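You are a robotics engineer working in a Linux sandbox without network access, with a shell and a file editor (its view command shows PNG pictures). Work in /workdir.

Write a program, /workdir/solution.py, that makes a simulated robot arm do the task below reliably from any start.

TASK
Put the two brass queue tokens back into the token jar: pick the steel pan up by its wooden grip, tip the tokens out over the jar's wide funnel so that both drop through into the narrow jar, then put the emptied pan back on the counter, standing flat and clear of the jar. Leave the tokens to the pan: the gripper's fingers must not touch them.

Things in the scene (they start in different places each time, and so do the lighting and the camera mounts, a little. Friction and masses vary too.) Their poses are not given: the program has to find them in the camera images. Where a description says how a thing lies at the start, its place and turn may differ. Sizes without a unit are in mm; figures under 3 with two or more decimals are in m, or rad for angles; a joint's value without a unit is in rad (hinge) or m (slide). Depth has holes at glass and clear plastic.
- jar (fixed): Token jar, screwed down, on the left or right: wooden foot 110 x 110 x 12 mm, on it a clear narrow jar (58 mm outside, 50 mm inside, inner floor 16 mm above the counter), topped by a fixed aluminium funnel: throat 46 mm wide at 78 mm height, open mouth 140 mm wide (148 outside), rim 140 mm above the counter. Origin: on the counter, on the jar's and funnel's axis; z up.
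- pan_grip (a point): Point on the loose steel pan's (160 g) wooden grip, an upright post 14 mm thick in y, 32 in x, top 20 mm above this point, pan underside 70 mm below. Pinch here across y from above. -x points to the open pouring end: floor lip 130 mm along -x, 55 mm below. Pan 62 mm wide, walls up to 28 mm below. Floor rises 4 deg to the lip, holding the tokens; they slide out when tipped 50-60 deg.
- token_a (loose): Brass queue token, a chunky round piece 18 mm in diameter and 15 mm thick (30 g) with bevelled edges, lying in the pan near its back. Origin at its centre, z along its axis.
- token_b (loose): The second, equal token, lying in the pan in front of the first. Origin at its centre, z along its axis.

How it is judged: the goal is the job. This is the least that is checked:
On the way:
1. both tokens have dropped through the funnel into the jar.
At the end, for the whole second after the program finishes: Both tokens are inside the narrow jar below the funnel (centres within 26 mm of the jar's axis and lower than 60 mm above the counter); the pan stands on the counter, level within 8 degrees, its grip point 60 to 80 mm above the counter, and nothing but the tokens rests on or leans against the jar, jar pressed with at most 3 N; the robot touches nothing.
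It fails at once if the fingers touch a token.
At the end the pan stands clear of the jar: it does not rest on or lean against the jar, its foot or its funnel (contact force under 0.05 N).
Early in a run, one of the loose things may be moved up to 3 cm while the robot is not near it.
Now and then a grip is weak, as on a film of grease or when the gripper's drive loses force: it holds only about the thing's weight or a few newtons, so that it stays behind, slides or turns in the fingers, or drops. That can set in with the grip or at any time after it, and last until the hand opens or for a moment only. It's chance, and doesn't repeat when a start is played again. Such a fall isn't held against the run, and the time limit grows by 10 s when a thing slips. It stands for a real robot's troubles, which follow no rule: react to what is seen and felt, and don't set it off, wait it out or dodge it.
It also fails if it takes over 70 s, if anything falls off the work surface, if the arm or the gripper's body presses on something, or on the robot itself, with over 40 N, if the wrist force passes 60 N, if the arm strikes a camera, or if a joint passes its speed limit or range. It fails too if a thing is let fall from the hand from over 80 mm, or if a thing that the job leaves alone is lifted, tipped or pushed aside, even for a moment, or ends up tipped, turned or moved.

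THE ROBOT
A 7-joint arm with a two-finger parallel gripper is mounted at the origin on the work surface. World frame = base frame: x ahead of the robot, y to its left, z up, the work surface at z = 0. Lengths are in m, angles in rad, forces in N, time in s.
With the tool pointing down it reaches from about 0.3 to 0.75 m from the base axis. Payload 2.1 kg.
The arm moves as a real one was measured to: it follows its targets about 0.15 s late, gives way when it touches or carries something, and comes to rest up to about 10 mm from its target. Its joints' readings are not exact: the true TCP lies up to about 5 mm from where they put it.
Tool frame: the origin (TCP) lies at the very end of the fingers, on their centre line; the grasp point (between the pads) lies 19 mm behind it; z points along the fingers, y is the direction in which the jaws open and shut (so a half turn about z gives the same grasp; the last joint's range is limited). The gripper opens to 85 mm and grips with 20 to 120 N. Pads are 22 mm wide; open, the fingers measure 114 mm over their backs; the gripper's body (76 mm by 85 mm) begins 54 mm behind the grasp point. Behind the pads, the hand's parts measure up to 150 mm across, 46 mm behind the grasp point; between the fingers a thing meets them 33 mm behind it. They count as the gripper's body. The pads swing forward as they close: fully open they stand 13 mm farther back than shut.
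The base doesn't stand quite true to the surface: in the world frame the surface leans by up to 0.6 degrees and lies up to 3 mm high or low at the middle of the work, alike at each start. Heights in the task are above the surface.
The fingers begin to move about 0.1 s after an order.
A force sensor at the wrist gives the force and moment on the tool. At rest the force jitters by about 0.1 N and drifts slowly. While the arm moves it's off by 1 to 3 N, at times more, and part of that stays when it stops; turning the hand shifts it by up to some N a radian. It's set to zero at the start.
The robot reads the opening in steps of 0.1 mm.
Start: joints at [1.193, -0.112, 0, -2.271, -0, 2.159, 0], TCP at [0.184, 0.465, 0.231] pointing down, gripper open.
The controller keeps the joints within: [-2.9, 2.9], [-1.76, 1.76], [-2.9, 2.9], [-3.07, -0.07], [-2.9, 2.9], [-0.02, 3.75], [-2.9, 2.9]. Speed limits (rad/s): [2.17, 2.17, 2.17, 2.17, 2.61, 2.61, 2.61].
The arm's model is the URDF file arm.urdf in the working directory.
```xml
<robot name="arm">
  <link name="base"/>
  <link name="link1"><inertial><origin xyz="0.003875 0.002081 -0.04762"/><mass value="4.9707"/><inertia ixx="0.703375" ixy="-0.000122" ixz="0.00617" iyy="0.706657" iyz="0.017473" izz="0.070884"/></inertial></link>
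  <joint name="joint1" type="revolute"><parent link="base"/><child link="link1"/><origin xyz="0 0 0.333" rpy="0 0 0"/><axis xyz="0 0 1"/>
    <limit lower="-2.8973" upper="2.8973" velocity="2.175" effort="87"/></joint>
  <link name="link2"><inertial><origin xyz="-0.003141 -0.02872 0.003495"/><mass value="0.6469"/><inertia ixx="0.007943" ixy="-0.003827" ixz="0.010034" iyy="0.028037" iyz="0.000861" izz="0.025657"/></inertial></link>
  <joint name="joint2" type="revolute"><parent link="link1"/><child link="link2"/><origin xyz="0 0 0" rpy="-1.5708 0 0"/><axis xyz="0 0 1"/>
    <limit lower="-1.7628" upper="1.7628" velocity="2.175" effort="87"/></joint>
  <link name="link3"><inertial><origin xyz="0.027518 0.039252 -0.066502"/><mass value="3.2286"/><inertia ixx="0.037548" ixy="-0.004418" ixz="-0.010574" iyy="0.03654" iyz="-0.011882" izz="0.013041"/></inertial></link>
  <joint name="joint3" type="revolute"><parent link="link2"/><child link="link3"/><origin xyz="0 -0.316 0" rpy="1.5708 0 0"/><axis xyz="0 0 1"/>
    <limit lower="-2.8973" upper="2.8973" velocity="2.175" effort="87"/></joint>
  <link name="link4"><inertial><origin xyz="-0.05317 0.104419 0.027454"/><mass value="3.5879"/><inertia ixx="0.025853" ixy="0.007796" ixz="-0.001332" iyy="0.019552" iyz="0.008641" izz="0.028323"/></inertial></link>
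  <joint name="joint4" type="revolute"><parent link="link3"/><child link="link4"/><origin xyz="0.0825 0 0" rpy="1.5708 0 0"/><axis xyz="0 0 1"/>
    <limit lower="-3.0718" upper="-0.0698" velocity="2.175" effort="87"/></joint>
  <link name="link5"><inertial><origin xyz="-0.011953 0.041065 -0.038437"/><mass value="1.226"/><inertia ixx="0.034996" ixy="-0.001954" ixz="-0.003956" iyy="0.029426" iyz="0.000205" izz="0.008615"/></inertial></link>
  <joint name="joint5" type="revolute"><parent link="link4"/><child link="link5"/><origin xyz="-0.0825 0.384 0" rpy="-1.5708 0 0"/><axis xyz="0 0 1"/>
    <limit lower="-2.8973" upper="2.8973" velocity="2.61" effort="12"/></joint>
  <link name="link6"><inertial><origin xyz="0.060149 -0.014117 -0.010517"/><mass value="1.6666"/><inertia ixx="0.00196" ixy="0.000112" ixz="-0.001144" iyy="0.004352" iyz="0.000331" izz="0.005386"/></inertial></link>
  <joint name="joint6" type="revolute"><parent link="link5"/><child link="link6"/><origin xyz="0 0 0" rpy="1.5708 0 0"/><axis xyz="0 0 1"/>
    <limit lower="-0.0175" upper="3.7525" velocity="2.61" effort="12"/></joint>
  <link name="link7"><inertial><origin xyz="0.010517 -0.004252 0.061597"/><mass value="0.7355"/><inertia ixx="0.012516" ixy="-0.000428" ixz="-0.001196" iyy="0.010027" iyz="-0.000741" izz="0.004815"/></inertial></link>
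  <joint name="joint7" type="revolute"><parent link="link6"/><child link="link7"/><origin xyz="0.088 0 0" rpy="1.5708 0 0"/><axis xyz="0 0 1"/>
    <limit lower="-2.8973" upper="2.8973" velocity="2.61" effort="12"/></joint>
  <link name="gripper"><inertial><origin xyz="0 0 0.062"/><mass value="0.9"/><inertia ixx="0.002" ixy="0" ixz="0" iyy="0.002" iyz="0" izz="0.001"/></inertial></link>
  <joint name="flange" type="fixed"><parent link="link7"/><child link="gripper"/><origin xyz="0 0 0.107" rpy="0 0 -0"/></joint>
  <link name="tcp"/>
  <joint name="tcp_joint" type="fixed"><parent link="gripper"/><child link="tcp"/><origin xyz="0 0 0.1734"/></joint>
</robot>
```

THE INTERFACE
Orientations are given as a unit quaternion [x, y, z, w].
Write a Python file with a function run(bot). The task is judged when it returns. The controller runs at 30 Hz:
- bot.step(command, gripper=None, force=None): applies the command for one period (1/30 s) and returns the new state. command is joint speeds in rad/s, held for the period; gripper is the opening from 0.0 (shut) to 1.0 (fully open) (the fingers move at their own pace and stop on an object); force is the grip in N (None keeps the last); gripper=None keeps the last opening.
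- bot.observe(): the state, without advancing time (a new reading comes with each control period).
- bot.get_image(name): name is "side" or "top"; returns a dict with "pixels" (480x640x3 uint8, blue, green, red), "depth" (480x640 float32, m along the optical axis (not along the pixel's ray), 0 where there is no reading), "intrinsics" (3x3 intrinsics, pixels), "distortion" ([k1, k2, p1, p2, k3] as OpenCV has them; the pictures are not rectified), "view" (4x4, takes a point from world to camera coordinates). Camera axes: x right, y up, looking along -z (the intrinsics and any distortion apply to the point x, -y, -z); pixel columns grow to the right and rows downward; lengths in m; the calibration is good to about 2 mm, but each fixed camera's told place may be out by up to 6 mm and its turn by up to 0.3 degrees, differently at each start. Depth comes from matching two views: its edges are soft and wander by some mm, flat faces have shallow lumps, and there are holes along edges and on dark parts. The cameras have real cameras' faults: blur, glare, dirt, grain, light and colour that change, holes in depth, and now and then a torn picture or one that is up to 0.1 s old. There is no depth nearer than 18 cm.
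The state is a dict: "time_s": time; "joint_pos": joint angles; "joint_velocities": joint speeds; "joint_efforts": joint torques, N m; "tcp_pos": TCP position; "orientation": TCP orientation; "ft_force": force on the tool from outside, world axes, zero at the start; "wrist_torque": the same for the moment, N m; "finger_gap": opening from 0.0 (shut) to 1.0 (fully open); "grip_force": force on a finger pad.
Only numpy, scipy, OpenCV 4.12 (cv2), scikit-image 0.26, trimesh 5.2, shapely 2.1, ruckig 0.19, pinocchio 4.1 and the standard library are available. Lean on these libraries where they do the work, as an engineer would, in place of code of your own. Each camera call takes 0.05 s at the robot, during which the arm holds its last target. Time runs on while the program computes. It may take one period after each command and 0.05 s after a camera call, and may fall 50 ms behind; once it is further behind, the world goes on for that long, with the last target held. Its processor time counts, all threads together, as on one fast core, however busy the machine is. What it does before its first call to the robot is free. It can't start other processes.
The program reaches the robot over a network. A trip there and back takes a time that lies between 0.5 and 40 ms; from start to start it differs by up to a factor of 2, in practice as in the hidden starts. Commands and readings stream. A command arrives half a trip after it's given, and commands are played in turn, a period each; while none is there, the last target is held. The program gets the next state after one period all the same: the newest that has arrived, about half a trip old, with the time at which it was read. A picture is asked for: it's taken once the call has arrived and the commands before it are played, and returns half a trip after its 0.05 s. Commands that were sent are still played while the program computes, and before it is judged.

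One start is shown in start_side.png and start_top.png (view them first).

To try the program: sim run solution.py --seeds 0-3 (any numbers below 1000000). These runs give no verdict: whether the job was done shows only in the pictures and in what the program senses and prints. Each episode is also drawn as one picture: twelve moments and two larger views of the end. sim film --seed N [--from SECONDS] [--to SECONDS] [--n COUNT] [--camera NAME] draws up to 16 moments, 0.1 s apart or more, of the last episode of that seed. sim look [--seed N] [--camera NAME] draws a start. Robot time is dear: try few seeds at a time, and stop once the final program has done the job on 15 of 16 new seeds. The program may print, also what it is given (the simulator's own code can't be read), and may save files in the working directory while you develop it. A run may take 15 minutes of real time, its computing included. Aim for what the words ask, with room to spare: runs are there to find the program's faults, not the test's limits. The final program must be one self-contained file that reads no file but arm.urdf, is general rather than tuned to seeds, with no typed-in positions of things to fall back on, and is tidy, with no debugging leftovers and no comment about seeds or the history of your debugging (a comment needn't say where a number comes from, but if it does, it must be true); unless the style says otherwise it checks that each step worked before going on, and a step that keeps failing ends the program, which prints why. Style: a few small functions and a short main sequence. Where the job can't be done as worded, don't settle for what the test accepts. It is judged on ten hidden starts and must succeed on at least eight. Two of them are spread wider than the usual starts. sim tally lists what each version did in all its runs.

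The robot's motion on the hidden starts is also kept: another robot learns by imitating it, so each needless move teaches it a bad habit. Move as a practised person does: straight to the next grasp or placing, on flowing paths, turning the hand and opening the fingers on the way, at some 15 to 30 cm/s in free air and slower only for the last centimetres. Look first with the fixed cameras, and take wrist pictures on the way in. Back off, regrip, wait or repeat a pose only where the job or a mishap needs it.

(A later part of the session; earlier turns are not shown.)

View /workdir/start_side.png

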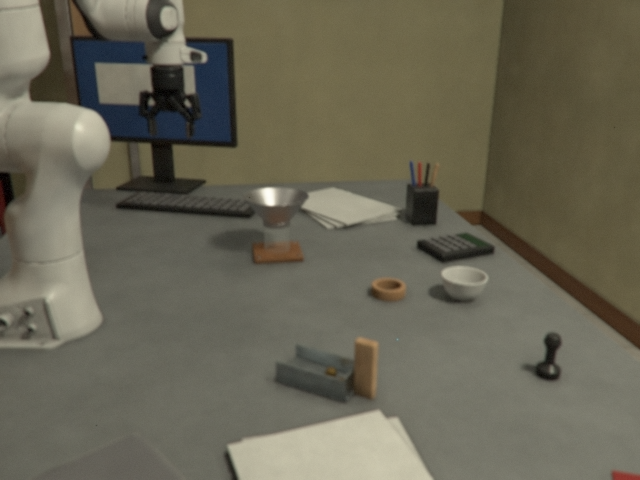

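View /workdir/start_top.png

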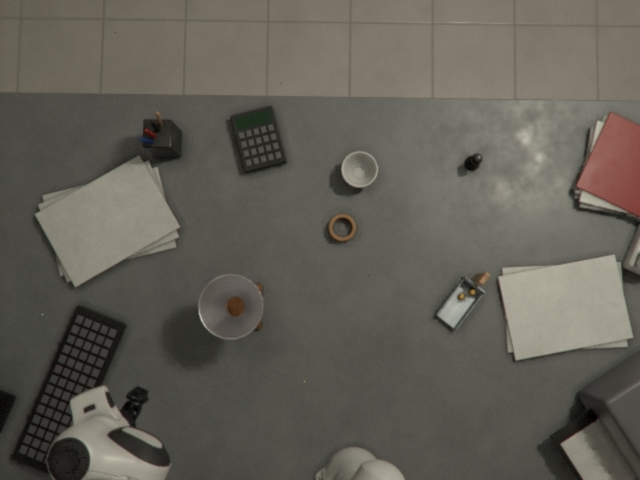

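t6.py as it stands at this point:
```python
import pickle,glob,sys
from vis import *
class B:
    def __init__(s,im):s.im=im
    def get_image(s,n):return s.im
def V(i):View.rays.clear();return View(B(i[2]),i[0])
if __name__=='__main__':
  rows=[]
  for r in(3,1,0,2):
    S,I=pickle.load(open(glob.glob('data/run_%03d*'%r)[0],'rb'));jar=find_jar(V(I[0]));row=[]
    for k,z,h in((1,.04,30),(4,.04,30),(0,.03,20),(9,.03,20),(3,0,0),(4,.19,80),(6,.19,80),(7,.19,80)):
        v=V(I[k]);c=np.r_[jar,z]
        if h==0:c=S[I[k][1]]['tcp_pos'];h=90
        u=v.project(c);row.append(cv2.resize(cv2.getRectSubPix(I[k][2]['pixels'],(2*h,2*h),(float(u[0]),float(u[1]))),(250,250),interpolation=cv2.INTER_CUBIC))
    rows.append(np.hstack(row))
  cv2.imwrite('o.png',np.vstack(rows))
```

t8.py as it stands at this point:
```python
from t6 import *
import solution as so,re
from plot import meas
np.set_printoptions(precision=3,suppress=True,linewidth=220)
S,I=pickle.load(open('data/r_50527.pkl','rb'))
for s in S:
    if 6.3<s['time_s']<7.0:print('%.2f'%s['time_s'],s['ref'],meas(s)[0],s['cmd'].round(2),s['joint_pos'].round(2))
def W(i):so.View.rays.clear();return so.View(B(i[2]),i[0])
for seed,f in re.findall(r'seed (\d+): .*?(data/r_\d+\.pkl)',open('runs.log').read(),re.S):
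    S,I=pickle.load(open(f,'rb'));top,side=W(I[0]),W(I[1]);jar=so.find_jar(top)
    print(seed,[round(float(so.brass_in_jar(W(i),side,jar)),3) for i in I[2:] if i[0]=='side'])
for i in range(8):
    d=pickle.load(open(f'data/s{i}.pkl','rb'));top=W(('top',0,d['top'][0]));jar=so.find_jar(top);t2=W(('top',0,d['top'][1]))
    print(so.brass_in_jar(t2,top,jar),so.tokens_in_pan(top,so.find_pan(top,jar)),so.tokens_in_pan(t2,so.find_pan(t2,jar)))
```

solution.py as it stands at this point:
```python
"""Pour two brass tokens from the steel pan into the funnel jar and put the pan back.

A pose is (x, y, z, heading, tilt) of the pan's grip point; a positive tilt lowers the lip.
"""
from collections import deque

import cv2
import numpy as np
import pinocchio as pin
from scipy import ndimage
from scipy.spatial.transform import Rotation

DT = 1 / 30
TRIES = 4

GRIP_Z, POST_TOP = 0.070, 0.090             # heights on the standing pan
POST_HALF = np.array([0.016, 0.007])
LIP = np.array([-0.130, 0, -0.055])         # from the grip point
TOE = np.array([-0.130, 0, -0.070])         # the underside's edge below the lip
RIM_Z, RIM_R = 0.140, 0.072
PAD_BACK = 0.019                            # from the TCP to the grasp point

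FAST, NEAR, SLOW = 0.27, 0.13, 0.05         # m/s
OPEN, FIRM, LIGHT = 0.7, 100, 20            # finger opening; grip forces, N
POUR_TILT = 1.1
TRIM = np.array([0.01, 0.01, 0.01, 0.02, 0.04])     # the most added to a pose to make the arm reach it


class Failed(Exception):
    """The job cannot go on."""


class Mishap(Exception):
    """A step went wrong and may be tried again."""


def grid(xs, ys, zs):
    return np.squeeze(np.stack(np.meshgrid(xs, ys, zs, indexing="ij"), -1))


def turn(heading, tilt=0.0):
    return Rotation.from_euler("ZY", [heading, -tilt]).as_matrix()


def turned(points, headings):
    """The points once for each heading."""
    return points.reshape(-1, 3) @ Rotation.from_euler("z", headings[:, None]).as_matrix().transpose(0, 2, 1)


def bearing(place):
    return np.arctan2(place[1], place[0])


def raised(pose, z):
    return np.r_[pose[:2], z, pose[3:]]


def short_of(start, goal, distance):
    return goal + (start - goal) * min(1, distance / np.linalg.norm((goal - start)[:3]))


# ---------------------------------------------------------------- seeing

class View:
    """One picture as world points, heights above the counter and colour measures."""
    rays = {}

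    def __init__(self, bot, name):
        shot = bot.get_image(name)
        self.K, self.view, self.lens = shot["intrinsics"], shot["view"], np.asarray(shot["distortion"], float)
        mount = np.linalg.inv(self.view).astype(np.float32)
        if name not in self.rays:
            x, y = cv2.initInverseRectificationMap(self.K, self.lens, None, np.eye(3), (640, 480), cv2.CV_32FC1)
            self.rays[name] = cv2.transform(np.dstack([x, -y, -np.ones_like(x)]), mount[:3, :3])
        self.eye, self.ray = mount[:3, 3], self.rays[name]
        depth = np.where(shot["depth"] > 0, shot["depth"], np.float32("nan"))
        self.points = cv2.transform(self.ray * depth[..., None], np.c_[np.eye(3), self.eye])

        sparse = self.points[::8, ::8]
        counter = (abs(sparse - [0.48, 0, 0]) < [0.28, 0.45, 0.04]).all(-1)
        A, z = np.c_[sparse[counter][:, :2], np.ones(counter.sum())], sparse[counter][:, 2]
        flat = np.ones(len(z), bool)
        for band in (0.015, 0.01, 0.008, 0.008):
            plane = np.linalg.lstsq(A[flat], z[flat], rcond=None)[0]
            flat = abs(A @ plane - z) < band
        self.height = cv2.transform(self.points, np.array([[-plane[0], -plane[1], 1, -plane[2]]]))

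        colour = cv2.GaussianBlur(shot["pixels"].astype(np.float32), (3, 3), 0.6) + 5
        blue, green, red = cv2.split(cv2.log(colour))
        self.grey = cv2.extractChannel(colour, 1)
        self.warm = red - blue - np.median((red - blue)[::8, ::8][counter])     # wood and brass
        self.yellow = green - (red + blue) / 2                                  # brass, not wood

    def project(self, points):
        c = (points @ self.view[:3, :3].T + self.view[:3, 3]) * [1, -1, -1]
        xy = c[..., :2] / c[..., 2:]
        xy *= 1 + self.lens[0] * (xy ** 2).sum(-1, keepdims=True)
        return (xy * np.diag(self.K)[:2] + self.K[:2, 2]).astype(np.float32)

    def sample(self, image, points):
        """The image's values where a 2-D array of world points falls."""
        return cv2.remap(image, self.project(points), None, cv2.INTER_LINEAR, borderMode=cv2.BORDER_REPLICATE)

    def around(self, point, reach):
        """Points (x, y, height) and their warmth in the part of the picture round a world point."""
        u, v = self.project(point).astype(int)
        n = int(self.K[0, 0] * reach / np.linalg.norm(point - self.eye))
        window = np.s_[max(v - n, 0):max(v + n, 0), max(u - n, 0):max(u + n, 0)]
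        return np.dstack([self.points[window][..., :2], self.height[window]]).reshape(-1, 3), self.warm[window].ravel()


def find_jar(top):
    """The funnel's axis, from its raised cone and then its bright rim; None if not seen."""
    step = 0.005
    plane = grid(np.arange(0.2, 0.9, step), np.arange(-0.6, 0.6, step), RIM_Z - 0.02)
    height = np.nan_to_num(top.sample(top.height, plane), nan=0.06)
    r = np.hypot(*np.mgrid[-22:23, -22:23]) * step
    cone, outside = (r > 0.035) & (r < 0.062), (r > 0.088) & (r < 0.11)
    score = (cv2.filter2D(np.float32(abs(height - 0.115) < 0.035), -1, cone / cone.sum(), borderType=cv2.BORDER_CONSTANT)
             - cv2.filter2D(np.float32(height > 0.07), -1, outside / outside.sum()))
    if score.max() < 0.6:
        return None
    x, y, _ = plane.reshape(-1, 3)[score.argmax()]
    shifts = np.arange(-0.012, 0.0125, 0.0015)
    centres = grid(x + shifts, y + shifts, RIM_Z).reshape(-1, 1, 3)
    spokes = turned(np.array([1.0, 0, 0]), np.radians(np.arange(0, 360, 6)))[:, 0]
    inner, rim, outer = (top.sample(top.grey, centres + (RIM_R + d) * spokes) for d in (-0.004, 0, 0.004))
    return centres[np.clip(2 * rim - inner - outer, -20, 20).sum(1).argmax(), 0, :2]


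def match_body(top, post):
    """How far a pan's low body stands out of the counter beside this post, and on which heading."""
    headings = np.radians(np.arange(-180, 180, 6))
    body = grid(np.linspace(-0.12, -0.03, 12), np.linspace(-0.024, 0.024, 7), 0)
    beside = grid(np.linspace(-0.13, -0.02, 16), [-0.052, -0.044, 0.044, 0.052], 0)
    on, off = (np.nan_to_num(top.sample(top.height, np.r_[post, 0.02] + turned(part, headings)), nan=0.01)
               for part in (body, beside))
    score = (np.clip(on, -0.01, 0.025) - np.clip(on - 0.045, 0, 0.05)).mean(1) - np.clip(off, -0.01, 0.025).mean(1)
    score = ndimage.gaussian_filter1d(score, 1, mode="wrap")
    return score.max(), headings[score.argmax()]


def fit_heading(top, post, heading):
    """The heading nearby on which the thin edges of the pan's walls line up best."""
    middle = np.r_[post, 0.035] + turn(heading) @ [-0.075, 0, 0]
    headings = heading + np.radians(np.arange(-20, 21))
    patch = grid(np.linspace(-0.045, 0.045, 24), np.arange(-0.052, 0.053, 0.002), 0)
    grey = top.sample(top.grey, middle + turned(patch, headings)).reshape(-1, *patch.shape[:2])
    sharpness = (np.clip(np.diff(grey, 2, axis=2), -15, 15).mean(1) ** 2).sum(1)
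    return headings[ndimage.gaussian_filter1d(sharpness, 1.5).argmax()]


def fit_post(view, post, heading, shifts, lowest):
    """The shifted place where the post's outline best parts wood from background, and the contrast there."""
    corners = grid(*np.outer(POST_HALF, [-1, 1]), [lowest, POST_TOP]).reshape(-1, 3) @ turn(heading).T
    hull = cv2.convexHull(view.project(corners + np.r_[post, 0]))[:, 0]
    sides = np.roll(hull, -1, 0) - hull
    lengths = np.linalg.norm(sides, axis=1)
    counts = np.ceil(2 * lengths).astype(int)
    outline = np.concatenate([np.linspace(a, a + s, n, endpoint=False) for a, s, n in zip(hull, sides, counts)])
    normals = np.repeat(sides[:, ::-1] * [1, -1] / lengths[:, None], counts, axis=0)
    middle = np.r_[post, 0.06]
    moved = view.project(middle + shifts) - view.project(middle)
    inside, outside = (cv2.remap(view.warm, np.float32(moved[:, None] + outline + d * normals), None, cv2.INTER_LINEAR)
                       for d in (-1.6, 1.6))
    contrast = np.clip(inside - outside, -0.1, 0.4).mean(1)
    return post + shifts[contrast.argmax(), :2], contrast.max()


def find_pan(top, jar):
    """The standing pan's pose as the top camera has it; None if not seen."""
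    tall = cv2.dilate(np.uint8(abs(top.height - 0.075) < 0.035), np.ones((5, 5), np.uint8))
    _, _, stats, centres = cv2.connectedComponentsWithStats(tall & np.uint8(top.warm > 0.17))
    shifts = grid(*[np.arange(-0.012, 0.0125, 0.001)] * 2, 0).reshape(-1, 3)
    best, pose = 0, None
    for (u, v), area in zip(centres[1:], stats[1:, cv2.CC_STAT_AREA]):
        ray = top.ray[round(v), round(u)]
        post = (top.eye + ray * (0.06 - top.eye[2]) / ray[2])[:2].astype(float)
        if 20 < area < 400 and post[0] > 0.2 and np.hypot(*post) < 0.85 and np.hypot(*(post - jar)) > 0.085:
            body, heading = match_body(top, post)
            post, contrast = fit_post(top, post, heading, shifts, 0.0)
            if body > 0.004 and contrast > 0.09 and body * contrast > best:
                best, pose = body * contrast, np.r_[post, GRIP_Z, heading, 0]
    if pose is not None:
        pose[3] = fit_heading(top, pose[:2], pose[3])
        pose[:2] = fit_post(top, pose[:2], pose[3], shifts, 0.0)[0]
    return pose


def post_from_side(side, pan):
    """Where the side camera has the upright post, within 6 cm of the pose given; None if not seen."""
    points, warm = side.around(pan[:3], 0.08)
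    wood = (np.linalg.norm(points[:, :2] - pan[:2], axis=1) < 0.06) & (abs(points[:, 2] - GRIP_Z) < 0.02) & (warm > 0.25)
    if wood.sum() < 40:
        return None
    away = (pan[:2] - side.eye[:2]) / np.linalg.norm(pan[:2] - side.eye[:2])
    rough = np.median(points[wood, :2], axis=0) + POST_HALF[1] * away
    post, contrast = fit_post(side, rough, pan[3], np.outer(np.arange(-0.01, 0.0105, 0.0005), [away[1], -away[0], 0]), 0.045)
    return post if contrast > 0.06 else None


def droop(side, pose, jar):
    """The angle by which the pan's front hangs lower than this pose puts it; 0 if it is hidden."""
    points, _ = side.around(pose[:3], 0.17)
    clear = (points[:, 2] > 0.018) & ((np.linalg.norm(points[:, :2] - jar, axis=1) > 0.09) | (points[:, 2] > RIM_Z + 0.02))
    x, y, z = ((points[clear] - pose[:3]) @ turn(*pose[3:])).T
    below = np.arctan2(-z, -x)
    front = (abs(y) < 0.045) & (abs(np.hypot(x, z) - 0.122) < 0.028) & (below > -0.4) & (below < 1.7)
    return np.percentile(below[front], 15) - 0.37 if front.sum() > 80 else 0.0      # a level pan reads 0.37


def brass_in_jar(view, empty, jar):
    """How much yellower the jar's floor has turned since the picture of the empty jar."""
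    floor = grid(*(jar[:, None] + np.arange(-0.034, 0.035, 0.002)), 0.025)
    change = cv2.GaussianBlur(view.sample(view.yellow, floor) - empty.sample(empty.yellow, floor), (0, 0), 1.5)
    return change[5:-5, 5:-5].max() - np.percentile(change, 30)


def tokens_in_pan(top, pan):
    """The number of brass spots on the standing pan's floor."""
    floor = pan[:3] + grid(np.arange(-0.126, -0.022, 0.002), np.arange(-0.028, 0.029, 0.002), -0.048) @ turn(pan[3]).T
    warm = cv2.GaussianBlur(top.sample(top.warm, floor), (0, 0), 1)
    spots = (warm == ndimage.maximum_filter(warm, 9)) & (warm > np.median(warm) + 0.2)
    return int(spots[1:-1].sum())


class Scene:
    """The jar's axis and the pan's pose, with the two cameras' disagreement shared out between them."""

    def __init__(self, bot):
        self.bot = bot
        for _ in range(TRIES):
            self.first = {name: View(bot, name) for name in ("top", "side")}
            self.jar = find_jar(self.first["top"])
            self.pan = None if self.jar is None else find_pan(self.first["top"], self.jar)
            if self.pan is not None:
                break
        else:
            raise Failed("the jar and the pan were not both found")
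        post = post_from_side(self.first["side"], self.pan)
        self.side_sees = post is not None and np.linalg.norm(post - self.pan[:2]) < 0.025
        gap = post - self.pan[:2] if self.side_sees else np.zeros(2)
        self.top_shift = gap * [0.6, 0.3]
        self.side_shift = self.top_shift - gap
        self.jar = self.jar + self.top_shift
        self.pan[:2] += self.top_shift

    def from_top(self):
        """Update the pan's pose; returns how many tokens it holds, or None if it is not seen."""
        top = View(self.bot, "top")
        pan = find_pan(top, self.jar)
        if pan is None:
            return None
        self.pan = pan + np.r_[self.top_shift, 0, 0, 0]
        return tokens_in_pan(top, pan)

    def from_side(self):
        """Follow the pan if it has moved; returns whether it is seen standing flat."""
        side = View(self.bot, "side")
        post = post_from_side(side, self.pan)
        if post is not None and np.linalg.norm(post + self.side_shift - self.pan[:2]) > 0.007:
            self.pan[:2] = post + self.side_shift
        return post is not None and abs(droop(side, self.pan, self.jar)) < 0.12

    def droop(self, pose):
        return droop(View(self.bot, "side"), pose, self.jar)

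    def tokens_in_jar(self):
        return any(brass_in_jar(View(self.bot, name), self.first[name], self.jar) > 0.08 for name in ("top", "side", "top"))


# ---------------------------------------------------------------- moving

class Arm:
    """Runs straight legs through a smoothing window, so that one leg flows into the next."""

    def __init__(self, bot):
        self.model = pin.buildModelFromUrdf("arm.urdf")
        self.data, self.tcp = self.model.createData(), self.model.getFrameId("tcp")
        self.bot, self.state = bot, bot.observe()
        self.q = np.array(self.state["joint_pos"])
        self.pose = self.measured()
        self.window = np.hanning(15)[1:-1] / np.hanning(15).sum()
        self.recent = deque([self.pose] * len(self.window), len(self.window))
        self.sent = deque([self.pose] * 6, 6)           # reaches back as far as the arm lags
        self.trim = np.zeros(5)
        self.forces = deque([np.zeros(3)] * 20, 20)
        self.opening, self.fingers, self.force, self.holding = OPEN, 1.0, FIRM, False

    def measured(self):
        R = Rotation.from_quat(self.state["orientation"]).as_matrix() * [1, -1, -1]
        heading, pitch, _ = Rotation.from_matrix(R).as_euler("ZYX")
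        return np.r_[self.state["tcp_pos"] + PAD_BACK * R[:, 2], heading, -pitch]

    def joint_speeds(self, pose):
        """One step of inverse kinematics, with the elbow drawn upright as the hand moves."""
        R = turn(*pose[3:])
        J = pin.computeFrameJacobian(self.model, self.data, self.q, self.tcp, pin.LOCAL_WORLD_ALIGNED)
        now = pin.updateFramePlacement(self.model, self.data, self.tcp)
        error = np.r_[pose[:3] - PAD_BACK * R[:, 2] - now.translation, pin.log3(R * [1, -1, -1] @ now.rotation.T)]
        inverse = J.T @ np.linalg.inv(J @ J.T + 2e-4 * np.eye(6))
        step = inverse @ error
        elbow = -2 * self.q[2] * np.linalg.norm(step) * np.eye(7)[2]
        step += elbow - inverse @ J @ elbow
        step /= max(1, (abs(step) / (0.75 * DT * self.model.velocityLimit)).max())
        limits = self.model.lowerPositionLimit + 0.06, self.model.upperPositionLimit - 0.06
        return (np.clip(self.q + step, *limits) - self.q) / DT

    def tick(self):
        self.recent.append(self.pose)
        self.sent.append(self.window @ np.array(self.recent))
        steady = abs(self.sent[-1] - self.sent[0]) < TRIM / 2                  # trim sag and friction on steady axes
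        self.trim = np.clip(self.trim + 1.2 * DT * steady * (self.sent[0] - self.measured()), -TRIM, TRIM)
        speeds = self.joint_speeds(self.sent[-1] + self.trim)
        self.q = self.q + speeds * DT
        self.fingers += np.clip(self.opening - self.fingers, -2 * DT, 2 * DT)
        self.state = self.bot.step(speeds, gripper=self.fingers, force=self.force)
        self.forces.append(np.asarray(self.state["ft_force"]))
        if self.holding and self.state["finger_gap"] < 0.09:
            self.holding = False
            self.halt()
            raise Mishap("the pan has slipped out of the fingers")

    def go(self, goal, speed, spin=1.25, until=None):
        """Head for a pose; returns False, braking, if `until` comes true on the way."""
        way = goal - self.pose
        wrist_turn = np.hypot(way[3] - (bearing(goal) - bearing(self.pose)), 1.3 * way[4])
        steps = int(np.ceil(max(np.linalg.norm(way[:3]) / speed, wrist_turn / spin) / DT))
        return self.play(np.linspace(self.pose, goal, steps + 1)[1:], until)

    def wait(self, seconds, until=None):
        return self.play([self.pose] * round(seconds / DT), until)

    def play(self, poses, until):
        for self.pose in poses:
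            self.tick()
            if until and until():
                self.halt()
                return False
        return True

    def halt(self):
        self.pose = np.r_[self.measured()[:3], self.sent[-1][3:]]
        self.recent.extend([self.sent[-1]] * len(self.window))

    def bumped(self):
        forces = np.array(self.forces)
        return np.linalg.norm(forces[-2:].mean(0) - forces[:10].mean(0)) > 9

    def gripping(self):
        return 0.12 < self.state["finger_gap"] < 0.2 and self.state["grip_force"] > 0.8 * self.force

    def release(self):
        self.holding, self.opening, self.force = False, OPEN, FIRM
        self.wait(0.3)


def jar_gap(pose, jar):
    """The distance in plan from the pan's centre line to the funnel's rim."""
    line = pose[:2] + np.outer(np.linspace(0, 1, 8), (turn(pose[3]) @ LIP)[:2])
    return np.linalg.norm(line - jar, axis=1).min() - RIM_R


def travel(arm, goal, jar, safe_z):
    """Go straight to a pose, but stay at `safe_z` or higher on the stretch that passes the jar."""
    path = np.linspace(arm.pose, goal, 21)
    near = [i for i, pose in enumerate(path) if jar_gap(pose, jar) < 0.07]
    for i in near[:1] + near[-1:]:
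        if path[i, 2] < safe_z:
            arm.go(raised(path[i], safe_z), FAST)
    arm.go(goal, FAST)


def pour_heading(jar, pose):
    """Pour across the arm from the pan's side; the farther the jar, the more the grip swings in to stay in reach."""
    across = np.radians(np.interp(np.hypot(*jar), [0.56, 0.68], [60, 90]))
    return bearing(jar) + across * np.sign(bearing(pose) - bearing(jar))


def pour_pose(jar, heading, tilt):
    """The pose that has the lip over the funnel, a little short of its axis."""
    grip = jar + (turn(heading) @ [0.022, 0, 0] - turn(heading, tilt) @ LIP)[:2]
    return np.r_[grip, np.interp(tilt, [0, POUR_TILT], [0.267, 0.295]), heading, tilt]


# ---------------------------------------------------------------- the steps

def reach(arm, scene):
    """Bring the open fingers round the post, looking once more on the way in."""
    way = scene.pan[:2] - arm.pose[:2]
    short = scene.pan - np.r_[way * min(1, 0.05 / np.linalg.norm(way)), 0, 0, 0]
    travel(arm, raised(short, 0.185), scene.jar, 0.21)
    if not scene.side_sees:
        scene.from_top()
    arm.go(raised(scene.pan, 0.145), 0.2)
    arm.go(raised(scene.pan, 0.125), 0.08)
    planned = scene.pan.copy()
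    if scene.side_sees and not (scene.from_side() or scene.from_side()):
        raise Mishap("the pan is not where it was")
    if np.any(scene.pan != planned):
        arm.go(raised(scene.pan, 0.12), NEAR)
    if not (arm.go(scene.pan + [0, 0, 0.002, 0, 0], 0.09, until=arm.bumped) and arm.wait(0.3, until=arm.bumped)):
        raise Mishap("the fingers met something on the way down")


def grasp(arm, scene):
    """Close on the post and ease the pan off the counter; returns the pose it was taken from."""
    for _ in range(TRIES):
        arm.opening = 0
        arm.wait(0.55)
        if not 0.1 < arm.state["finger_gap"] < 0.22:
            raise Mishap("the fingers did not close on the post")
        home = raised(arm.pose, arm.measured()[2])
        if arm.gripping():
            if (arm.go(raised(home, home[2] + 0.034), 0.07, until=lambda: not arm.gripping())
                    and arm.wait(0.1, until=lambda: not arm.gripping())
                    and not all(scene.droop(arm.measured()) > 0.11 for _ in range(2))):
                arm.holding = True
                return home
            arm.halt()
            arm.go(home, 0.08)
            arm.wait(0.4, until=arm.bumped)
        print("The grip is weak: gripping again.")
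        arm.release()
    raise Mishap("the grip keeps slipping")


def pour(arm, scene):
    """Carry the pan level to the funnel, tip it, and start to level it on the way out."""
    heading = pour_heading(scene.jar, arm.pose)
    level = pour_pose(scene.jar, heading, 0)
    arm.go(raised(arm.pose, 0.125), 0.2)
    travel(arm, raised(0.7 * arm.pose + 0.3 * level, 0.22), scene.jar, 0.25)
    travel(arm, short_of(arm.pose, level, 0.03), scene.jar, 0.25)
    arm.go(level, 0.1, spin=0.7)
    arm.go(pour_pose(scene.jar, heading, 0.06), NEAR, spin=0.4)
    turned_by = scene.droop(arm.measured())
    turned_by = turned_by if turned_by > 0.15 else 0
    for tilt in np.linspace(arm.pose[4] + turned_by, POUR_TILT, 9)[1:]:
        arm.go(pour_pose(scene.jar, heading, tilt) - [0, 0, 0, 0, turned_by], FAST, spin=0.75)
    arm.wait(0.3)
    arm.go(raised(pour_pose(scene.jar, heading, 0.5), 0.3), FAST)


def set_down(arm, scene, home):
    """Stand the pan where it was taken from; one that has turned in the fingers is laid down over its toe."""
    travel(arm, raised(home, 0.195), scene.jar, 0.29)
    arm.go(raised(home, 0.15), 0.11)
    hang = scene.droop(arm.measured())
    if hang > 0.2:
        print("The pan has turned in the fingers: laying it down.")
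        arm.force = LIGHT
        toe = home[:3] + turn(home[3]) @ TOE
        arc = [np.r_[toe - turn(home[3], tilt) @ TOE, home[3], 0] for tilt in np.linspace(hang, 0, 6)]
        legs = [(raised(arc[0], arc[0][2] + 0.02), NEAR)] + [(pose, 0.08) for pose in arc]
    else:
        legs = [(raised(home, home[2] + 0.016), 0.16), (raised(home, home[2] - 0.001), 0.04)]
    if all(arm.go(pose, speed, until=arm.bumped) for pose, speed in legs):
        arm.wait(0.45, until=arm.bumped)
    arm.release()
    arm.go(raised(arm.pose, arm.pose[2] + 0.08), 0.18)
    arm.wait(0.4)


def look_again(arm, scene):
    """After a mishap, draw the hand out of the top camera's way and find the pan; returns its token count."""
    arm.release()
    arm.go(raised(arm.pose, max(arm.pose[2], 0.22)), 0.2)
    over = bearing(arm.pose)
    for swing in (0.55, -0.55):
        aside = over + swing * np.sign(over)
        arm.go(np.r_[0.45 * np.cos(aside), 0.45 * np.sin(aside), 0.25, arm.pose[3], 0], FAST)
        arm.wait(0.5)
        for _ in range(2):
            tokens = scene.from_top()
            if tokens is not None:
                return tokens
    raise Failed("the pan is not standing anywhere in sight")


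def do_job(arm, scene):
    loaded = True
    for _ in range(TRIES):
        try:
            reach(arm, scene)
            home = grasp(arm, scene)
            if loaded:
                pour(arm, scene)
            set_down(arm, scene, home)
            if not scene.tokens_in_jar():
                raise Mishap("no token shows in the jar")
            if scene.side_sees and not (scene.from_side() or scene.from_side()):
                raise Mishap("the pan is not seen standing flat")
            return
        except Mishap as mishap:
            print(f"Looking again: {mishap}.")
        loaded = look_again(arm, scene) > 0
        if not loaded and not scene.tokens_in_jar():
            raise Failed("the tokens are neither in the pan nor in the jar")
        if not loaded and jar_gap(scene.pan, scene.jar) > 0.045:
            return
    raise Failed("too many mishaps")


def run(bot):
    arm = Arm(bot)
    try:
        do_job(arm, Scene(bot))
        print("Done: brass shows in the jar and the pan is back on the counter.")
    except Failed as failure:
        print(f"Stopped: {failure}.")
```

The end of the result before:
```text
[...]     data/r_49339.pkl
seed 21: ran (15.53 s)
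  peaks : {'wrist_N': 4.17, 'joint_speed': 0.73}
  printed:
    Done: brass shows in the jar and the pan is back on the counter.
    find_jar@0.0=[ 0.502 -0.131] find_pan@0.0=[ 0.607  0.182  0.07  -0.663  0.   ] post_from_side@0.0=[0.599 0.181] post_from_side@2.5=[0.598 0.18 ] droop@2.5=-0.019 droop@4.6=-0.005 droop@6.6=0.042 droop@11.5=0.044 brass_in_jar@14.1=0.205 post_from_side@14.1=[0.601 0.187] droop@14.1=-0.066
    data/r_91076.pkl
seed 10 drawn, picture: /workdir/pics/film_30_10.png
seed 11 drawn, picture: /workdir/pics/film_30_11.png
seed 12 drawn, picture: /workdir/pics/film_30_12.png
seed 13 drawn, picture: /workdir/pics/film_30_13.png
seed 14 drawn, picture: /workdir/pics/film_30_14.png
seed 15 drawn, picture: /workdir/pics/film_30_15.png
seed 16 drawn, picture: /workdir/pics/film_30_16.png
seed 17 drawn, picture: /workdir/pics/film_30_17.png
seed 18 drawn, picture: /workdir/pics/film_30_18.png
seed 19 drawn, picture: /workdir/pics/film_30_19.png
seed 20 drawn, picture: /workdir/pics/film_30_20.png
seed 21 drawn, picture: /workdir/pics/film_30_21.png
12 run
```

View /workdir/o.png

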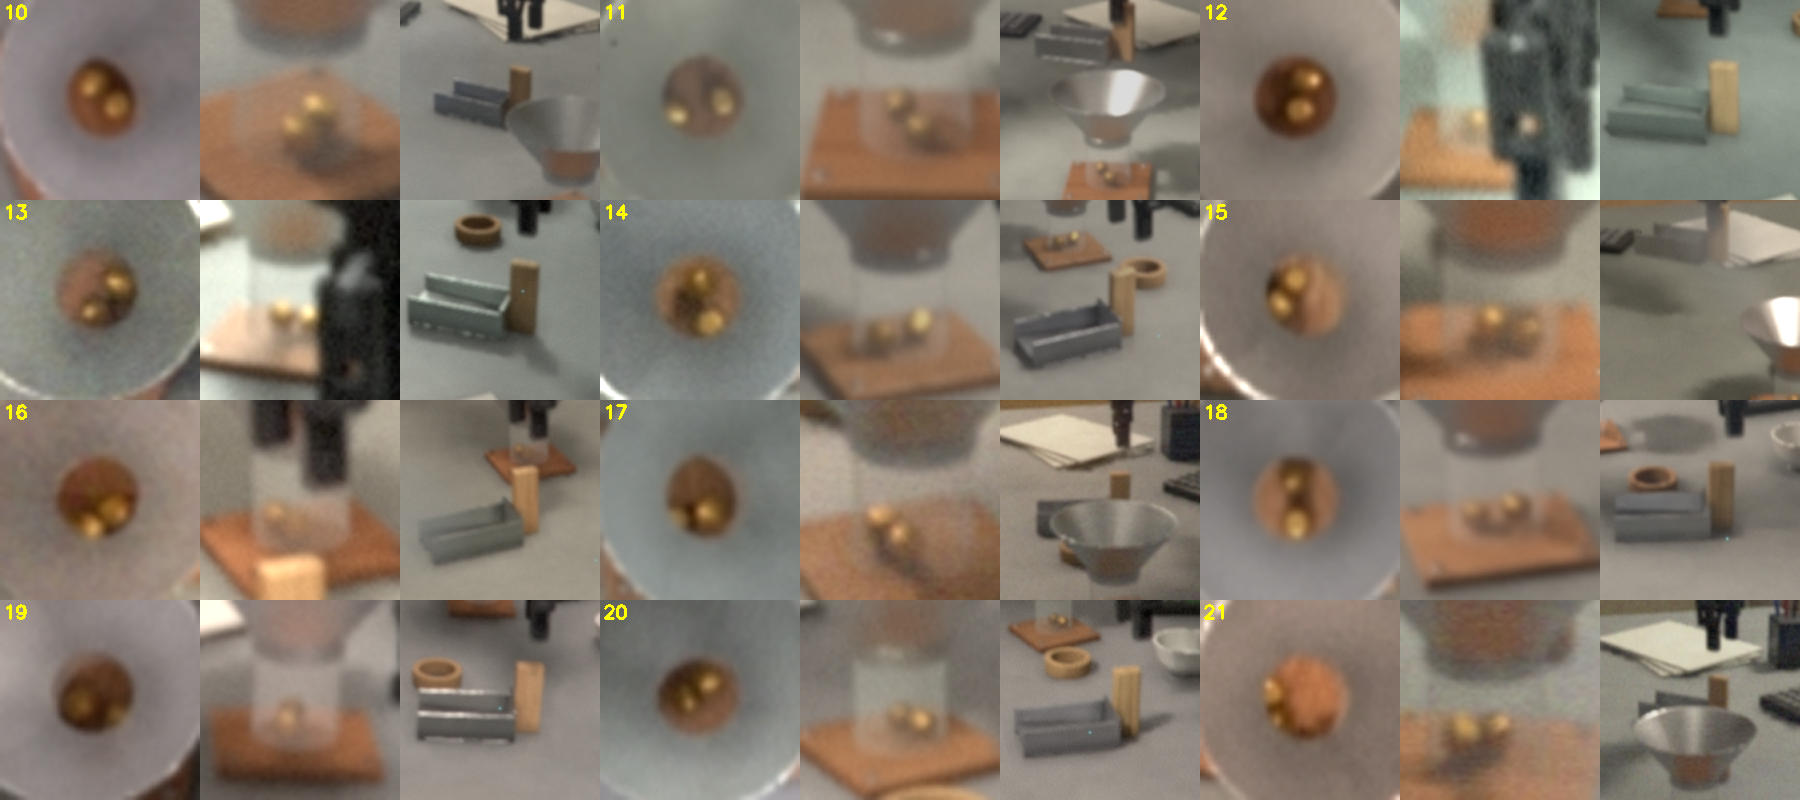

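```bash
cd /workdir; cat > t9.py <<'E'
from t6 import *
import solution as so,re
def W(i):so.View.rays.clear();return so.View(B(i[2]),i[0])
rows=[]
for f in('data/r_28338.pkl','data/r_94588.pkl'):
    S,I=pickle.load(open(f,'rb'));top=W(I[0]);jar=so.find_jar(top);pan=so.find_pan(top,jar);row=[]
    for k in range(3):
        v=W(I[k]);u=v.project(pan[:3]);u=(float(u[0]),float(u[1]))
        row.append(cv2.resize(cv2.getRectSubPix(I[k][2]['pixels'],(110,110),u),(330,330)))
        row.append(cv2.resize(cv2.applyColorMap(np.clip(cv2.getRectSubPix(v.warm,(110,110),u)*255,0,255).astype(np.uint8),cv2.COLORMAP_TURBO),(330,330)))
    rows.append(np.hstack(row))
cv2.imwrite('o.png',np.vstack(rows))
for seed,f in re.findall(r'seed (\d+): .*?(data/r_\d+\.pkl)',open('runs.log').read(),re.S):
    S,I=pickle.load(open(f,'rb'));top,side=W(I[0]),W(I[1]);jar=so.find_jar(top);pan=so.find_pan(top,jar)
    p,w=side.around(pan[:3],.08);k=(np.linalg.norm(p[:,:2]-pan[:2],axis=1)<.06)&(abs(p[:,2]-.07)<.02)
    print(seed,k.sum(),np.percentile(w[k],[20,50,80]).round(2) if k.sum() else '','top',so.match_body(top,pan[:2])[0].round(4),so.fit_post(top,pan[:2],pan[3],np.zeros((1,3)),0)[1].round(2),top.sample(top.warm,pan[None,None,:3]).round(2),'jar',jar.round(2),'gap',round(so.jar_gap(pan,jar),3))
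E
python3 t9.py
```

View /workdir/o.png

```text
4 163 [0.46 0.52 0.55] top 0.0108 0.32 [[0.53]] jar [ 0.63 -0.29] gap 0.365
5 353 [0.38 0.39 0.4 ] top 0.0102 0.22 [[0.43]] jar [0.51 0.28] gap 0.358
6 222 [0.39 0.44 0.46] top 0.0088 0.24 [[0.52]] jar [ 0.59 -0.25] gap 0.33
7 472 [0.37 0.4  0.42] top 0.0126 0.23 [[0.51]] jar [0.65 0.16] gap 0.359
8 176 [0.38 0.45 0.47] top 0.012 0.23 [[0.54]] jar [ 0.5  -0.11] gap 0.297
9 370 [0.38 0.39 0.41] top 0.0108 0.21 [[0.34]] jar [0.51 0.3 ] gap 0.363
10 292 [0.37 0.43 0.44] top 0.0114 0.28 [[0.46]] jar [ 0.53 -0.2 ] gap 0.216
11 1 [0.01 0.01 0.01] top 0.0091 0.14 [[0.21]] jar [ 0.44 -0.08] gap 0.139
12 440 [0.42 0.43 0.44] top 0.0101 0.26 [[0.47]] jar [0.49 0.17] gap 0.289
13 453 [0.39 0.49 0.51] top 0.0088 0.24 [[0.48]] jar [0.67 0.24] gap 0.383
14 359 [0.35 0.4  0.42] top 0.0113 0.19 [[0.38]] jar [0.52 0.12] gap 0.201
15 240 [0.14 0.16 0.23] top 0.01 0.25 [[0.42]] jar [ 0.55 -0.14] gap 0.242
16 381 [0.49 0.5  0.52] top 0.0121 0.28 [[0.4]] jar [0.53 0.09] gap 0.143
17 218 [0.27 0.38 0.43] top 0.0092 0.23 [[0.44]] jar [ 0.51 -0.18] gap 0.251
18 345 [0.34 0.39 0.41] top 0.0099 0.25 [[0.43]] jar [0.46 0.15] gap 0.216
19 386 [0.43 0.45 0.47] top 0.0105 0.2 [[0.45]] jar [0.64 0.23] gap 0.347
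20 422 [0.42 0.44 0.46] top 0.0124 0.27 [[0.52]] jar [0.59 0.14] gap 0.257
21 179 [0.4  0.45 0.48] top 0.0126 0.19 [[0.41]] jar [ 0.5  -0.13] gap 0.259
```

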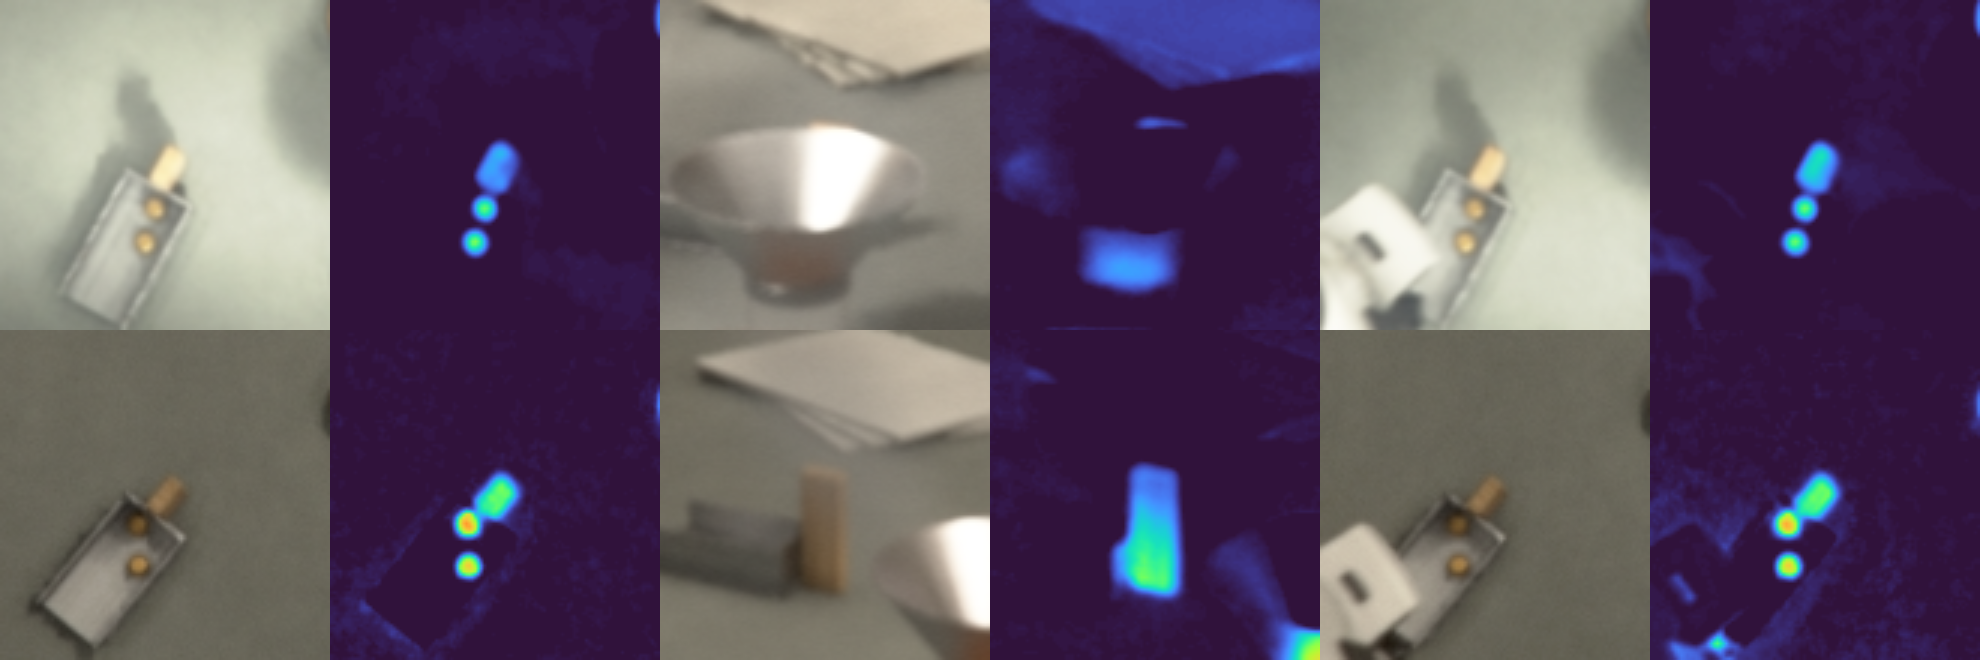

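```bash
cd /workdir; python3 - <<'E'
s=open('solution.py').read()
def rep(a,b):
    global s
    assert s.count(a)==1,a
    s=s.replace(a,b)
def between(a,b,new):
    global s
    i=s.index(a);j=s.index(b,i);s=s[:i]+new+s[j:]
between("def find_pan(","def post_from_side",'''def wooden_posts(top):
    """Rough places of the small wood-coloured things in reach that are as tall as the pan's post."""
    tall = cv2.dilate(np.uint8(abs(top.height - 0.075) < 0.035), np.ones((5, 5), np.uint8))
    warm = cv2.morphologyEx(top.warm, cv2.MORPH_TOPHAT, np.ones((25, 25), np.uint8))
    posts = []
    for level in (0.25, 0.1):                           # glare and dirt pale the wood
        _, _, stats, centres = cv2.connectedComponentsWithStats(tall & np.uint8(warm > level))
        for u, v in centres[(stats[:, cv2.CC_STAT_AREA] > 25) & (stats[:, cv2.CC_STAT_AREA] < 400)]:
            ray = top.ray[round(v), round(u)]
            post = (top.eye + ray * (0.06 - top.eye[2]) / ray[2])[:2].astype(float)
            if post[0] > 0.2 and np.hypot(*post) < 0.85 and all(np.hypot(*(post - p)) > 0.008 for p in posts):
                posts.append(post)
    return posts


def find_pan(top, jar):
    """The standing pan's pose as the top camera has it; None if not seen."""
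    best, pan = 0, None
    for post in wooden_posts(top):
        body, heading = match_body(top, post)
        if body > 0.004 and np.hypot(*(post - jar)) > 0.085:
            post, contrast = fit_post(top, post, heading, NUDGES, 0.0)
            if contrast > 0.06 and body * contrast > best:
                best, pan = body * contrast, np.r_[post, GRIP_Z, heading, 0]
    if pan is not None:
        pan[3] = fit_heading(top, pan[:2], pan[3])
        pan[:2] = fit_post(top, pan[:2], pan[3], NUDGES, 0.0)[0]
    return pan


def post_from_top(top, pan):
    """Where the top camera has the post, within 5 cm of the pose given; None if not seen."""
    fits = [fit_post(top, post, pan[3], NUDGES, 0.0) for post in wooden_posts(top) if np.hypot(*(post - pan[:2])) < 0.05]
    post, contrast = max(fits, key=lambda fit: fit[1], default=(None, 0))
    return post if contrast > 0.1 else None


''')
rep("(warm > 0.25)","(warm > 0.12)")
rep("return post if contrast > 0.06 else None","return post if contrast > 0.05 else None")
rep('''# ---------------------------------------------------------------- seeing

''','''# ---------------------------------------------------------------- seeing

NUDGES = grid(*[np.arange(-0.012, 0.0125, 0.001)] * 2, 0).reshape(-1, 3)


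''')
between("    def from_top(self)","    def droop(self",'''    def find_pan_again(self):
        """Find the pan afresh; returns how many tokens it holds, or None if it is not seen."""
        top = View(self.bot, "top")
        pan = find_pan(top, self.jar)
        if pan is None:
            return None
        self.pan = pan + np.r_[self.top_shift, 0, 0, 0]
        self.side_sees = self.side_sees and post_from_side(View(self.bot, "side"), self.pan) is not None
        return tokens_in_pan(top, pan)

    def follow(self, post, shift):
        if post is not None and np.linalg.norm(post + shift - self.pan[:2]) > 0.007:
            self.pan[:2] = post + shift

    def check_from_top(self):
        """Follow the pan if it has moved."""
        self.follow(post_from_top(View(self.bot, "top"), self.pan), self.top_shift)

    def check_from_side(self):
        """Follow the pan if it has moved; returns whether it is seen standing flat."""
        for _ in range(2):
            side = View(self.bot, "side")
            post = post_from_side(side, self.pan)
            self.follow(post, self.side_shift)
            if post is not None and abs(droop(side, self.pan, self.jar)) < 0.15:
                return True
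        return False

''')
s=s.replace("not (scene.from_side() or scene.from_side())","not scene.check_from_side()")
rep("        scene.from_top()\n    arm.go","        scene.check_from_top()\n    arm.go")
rep("tokens = scene.from_top()","tokens = scene.find_pan_again()")
between("def travel(","def pour_heading",'''def route(start, goal, jar, safe_z):
    """Fast legs straight to a pose, but at `safe_z` or higher on the stretch that passes the jar."""
    near = [pose for pose in np.linspace(start, goal, 21) if jar_gap(pose, jar) < 0.07]
    return [(raised(pose, safe_z), FAST) for pose in near[:1] + near[-1:] if pose[2] < safe_z] + [(goal, FAST)]


''')
rep('''    def wait(self''','''    def follow(self, legs, until=None):
        return all(self.go(goal, speed, until=until) for goal, speed in legs)

    def wait(self''')
rep('''    def release(self):''','''    def limp(self):
        return self.weak_ticks > 4

    def release(self):''')
rep('''        if self.holding and''','''        self.weak_ticks = 0 if self.gripping() else self.weak_ticks + 1
        if self.holding and''')
rep("        self.opening, self.fingers, self.force, self.holding = OPEN, 1.0, FIRM, False","        self.opening, self.fingers, self.force = OPEN, 1.0, FIRM\n        self.holding, self.weak_ticks = False, 0")
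rep('''    way = scene.pan[:2] - arm.pose[:2]
    short = scene.pan - np.r_[way * min(1, 0.05 / np.linalg.norm(way)), 0, 0, 0]
    travel(arm, raised(short, 0.185), scene.jar, 0.21)
''','''    above = short_of(raised(arm.pose, 0.185), raised(scene.pan, 0.185), 0.05)
    arm.follow(route(arm.pose, np.r_[above[:3], scene.pan[3:]], scene.jar, 0.21))
''')
between("def pour(arm","    arm.go(pour_pose(scene.jar, heading, 0.06)",'''def carry(arm, scene):
    """Bring the lip over the funnel, held a little high on the way; returns False if the grip gives out."""
    level = pour_pose(scene.jar, pour_heading(scene.jar, arm.pose), 0)
    lifted = raised(arm.pose, 0.125)
    crest = raised(0.7 * arm.pose + 0.3 * level, 0.22) - [0, 0, 0, 0, 0.1]
    legs = [(lifted, 0.2)] + route(lifted, crest, scene.jar, 0.25)
    legs += route(crest, short_of(crest, level, 0.03), scene.jar, 0.25) + [(level, 0.1)]
    return arm.follow(legs, until=arm.limp)


def pour(arm, scene):
    """Tip the pan about its lip, allowing for any turn in the fingers, and start to level it on the way out."""
    heading = arm.pose[3]
''')
rep("    travel(arm, raised(home, 0.195), scene.jar, 0.29)\n    arm.go(raised(home, 0.15), 0.11)\n","    arm.follow(route(arm.pose, raised(home, 0.2), scene.jar, 0.29) + [(raised(home, 0.16), 0.1)])\n")
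rep("    if all(arm.go(pose, speed, until=arm.bumped) for pose, speed in legs):\n        arm.wait(0.45, until=arm.bumped)\n    arm.release()\n","    if arm.follow(legs, until=arm.bumped):\n        arm.wait(0.45, until=arm.bumped)\n    stopped_high = arm.measured()[2] > home[2] + 0.02\n    arm.release()\n")
rep("    arm.wait(0.4)\n\n","    arm.wait(0.4)\n    if stopped_high or (scene.side_sees and not scene.check_from_side()):\n        raise Mishap(\"the pan may not be standing flat\")\n\n")
between("def do_job","def run(",'''def do_job(arm, scene):
    loaded = True
    for _ in range(TRIES):
        try:
            reach(arm, scene)
            home = grasp(arm, scene)
            if loaded and carry(arm, scene):
                pour(arm, scene)
            set_down(arm, scene, home)
            if not scene.tokens_in_jar():
                raise Mishap("no token shows in the jar")
            return
        except Mishap as mishap:
            print(f"Looking again: {mishap}.")
        loaded = look_again(arm, scene) > 0
        if not loaded and not scene.tokens_in_jar():
            raise Failed("the tokens are neither in the pan nor in the jar")
        if not loaded and jar_gap(scene.pan, scene.jar) > 0.045:
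            return
    raise Failed("too many mishaps")


''')
rep("FAST, NEAR, SLOW = 0.27, 0.13, 0.05         # m/s","FAST, NEAR = 0.27, 0.13                     # m/s")
open('solution.py','w').write(s)
E
sed -i "s/'post_from_side',/'post_from_side','post_from_top',/" logwrap.txt; sed -i 's/def from_side/def check_from_side/' kin.py
cat > t10.py <<'E'
from t6 import *
import solution as so,re,time
np.set_printoptions(precision=3,suppress=True,linewidth=220)
def W(i):so.View.rays.clear();return so.View(B(i[2]),i[0])
for seed,f in re.findall(r'seed (\d+): .*?(data/r_\d+\.pkl)',open('runs.log').read(),re.S):
    S,I=pickle.load(open(f,'rb'));top,side=W(I[0]),W(I[1]);jar=so.find_jar(top);t=time.process_time();pan=so.find_pan(top,jar);t=time.process_time()-t
    sc=sorted([(round(float(1000*so.match_body(top,p)[0]),1),round(float(so.fit_post(top,p,so.match_body(top,p)[1],so.NUDGES,0)[1]),2)) for p in so.wooden_posts(top) if np.hypot(*(p-pan[:2]))>.015 and np.hypot(*(p-jar))>.085])[::-1]
    v=W(I[2]);t2=time.process_time();r=(so.post_from_top if I[2][0]=='top' else so.post_from_side)(v,pan);t2=time.process_time()-t2
    print(seed,pan,so.post_from_side(side,pan),r,so.tokens_in_pan(top,pan),'%.0f %.0f'%(t*1e3,t2*1e3),len(sc),sc[:3])
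E
python3 t10.py; python3 kin.py | sed -n '1,3p;13,22p'
```

```text
4 [ 0.607  0.142  0.07  -0.419  0.   ] [0.606 0.142] [0.606 0.141] 2 64 2 2 [(6.2, 0.02), (2.5, 0.12)]
5 [ 0.465 -0.146  0.07  -0.209  0.   ] [ 0.464 -0.15 ] [ 0.464 -0.149] 2 35 3 0 []
6 [ 0.68   0.148  0.07  -0.052  0.   ] [0.683 0.157] [0.683 0.156] 2 34 2 1 [(3.3, 0.14)]
7 [ 0.456 -0.239  0.07  -0.681  0.   ] [ 0.45  -0.229] [ 0.45  -0.228] 2 62 3 3 [(6.2, 0.04), (5.8, 0.05), (5.8, 0.03)]
8 [0.525 0.321 0.07  0.593 0.   ] [0.521 0.316] [0.521 0.315] 2 51 2 1 [(6.2, 0.03)]
9 [ 0.559 -0.134  0.07   0.471  0.   ] [ 0.553 -0.131] [ 0.553 -0.13 ] 2 51 3 3 [(5.5, 0.02), (0.9, 0.03), (0.1, 0.02)]
10 [ 0.525  0.085  0.07  -0.611  0.   ] [0.523 0.095] [0.523 0.098] 2 34 2 1 [(3.1, 0.03)]
11 [ 0.493  0.123  0.07  -0.506  0.   ] None [0.493 0.122] 2 29 15 0 []
12 [ 0.456 -0.208  0.07  -0.401  0.   ] [ 0.449 -0.203] [ 0.448 -0.203] 1 54 3 1 [(6.4, 0.04)]
13 [ 0.567 -0.235  0.07  -0.541  0.   ] [ 0.56  -0.229] [ 0.56  -0.229] 2 34 2 0 []
14 [ 0.543 -0.149  0.07   0.244  0.   ] [ 0.545 -0.147] [ 0.545 -0.147] 2 32 4 0 []
15 [ 0.498  0.17   0.07  -0.681  0.   ] [0.499 0.176] [0.497 0.169] 2 43 15 1 [(4.1, 0.05)]
16 [ 0.489 -0.12   0.07   0.227  0.   ] [ 0.49  -0.115] [ 0.49  -0.116] 2 34 3 1 [(4.4, 0.04)]
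17 [ 0.602  0.136  0.07  -0.157  0.   ] [0.604 0.135] [0.605 0.139] 2 31 3 0 []
18 [ 0.586 -0.159  0.07  -0.175  0.   ] [ 0.583 -0.151] [ 0.583 -0.151] 2 29 2 0 []
19 [ 0.594 -0.186  0.07  -0.209  0.   ] [ 0.589 -0.188] [ 0.588 -0.187] 2 65 3 2 [(5.0, 0.06), (4.1, 0.03)]
20 [ 0.601 -0.189  0.07  -0.017  0.   ] [ 0.599 -0.184] [ 0.599 -0.185] 2 31 3 0 []
21 [ 0.607  0.182  0.07  -0.646  0.   ] [0.599 0.181] [0.598 0.18 ] 1 60 2 4 [(6.4, 0.06), (5.5, 0.06), (4.4, 0.08)]
margin
[[ 0.505  0.071  0.405 -0.296  0.826  0.191  4.     1.809  0.     0.022 15.5    7.     0.287  0.367 11.233]
 [ 0.543  0.286  0.405 -0.268 -0.203  0.197  4.     1.12   0.     0.022 15.567  5.     0.299  0.658 10.6  ]
err
[[ 0.517 -0.102  0.717  0.327 -0.42   0.679  4.     1.958  0.003  0.022 13.833  7.     0.294  0.414  9.8  ]
 [ 0.488 -0.069  0.716  0.297 -0.753  0.575  4.     1.958  0.002  0.022 14.133  7.     0.295  0.425  9.867]
 [ 0.643 -0.175  0.714  0.342  0.007  0.672  4.     1.631  0.001  0.022 13.967  4.     0.211  0.042 11.033]
 [ 0.578  0.166  0.717 -0.328 -0.696  0.5    4.     1.631  0.001  0.022 15.5    4.     0.208  0.032 12.6  ]
 [ 0.45   0.112  0.702 -0.107  0.704  0.489  4.     1.958  0.001  0.022 14.467  7.     0.296  0.404 10.467]]
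clear
[[ 0.494 -0.094  0.492  0.23   0.108  0.606  4.     1.746  0.     0.022 12.5    7.     0.293  0.357  8.9  ]
 [ 0.555 -0.123  0.657  0.328 -0.468  0.723  7.     1.891  0.     0.022 13.7    7.     0.289  0.36   9.767]
 [ 0.559  0.104  0.616 -0.152  0.422  0.517  4.     1.86   0.     0.022 14.167  7.     0.294  0.37  10.333]
```

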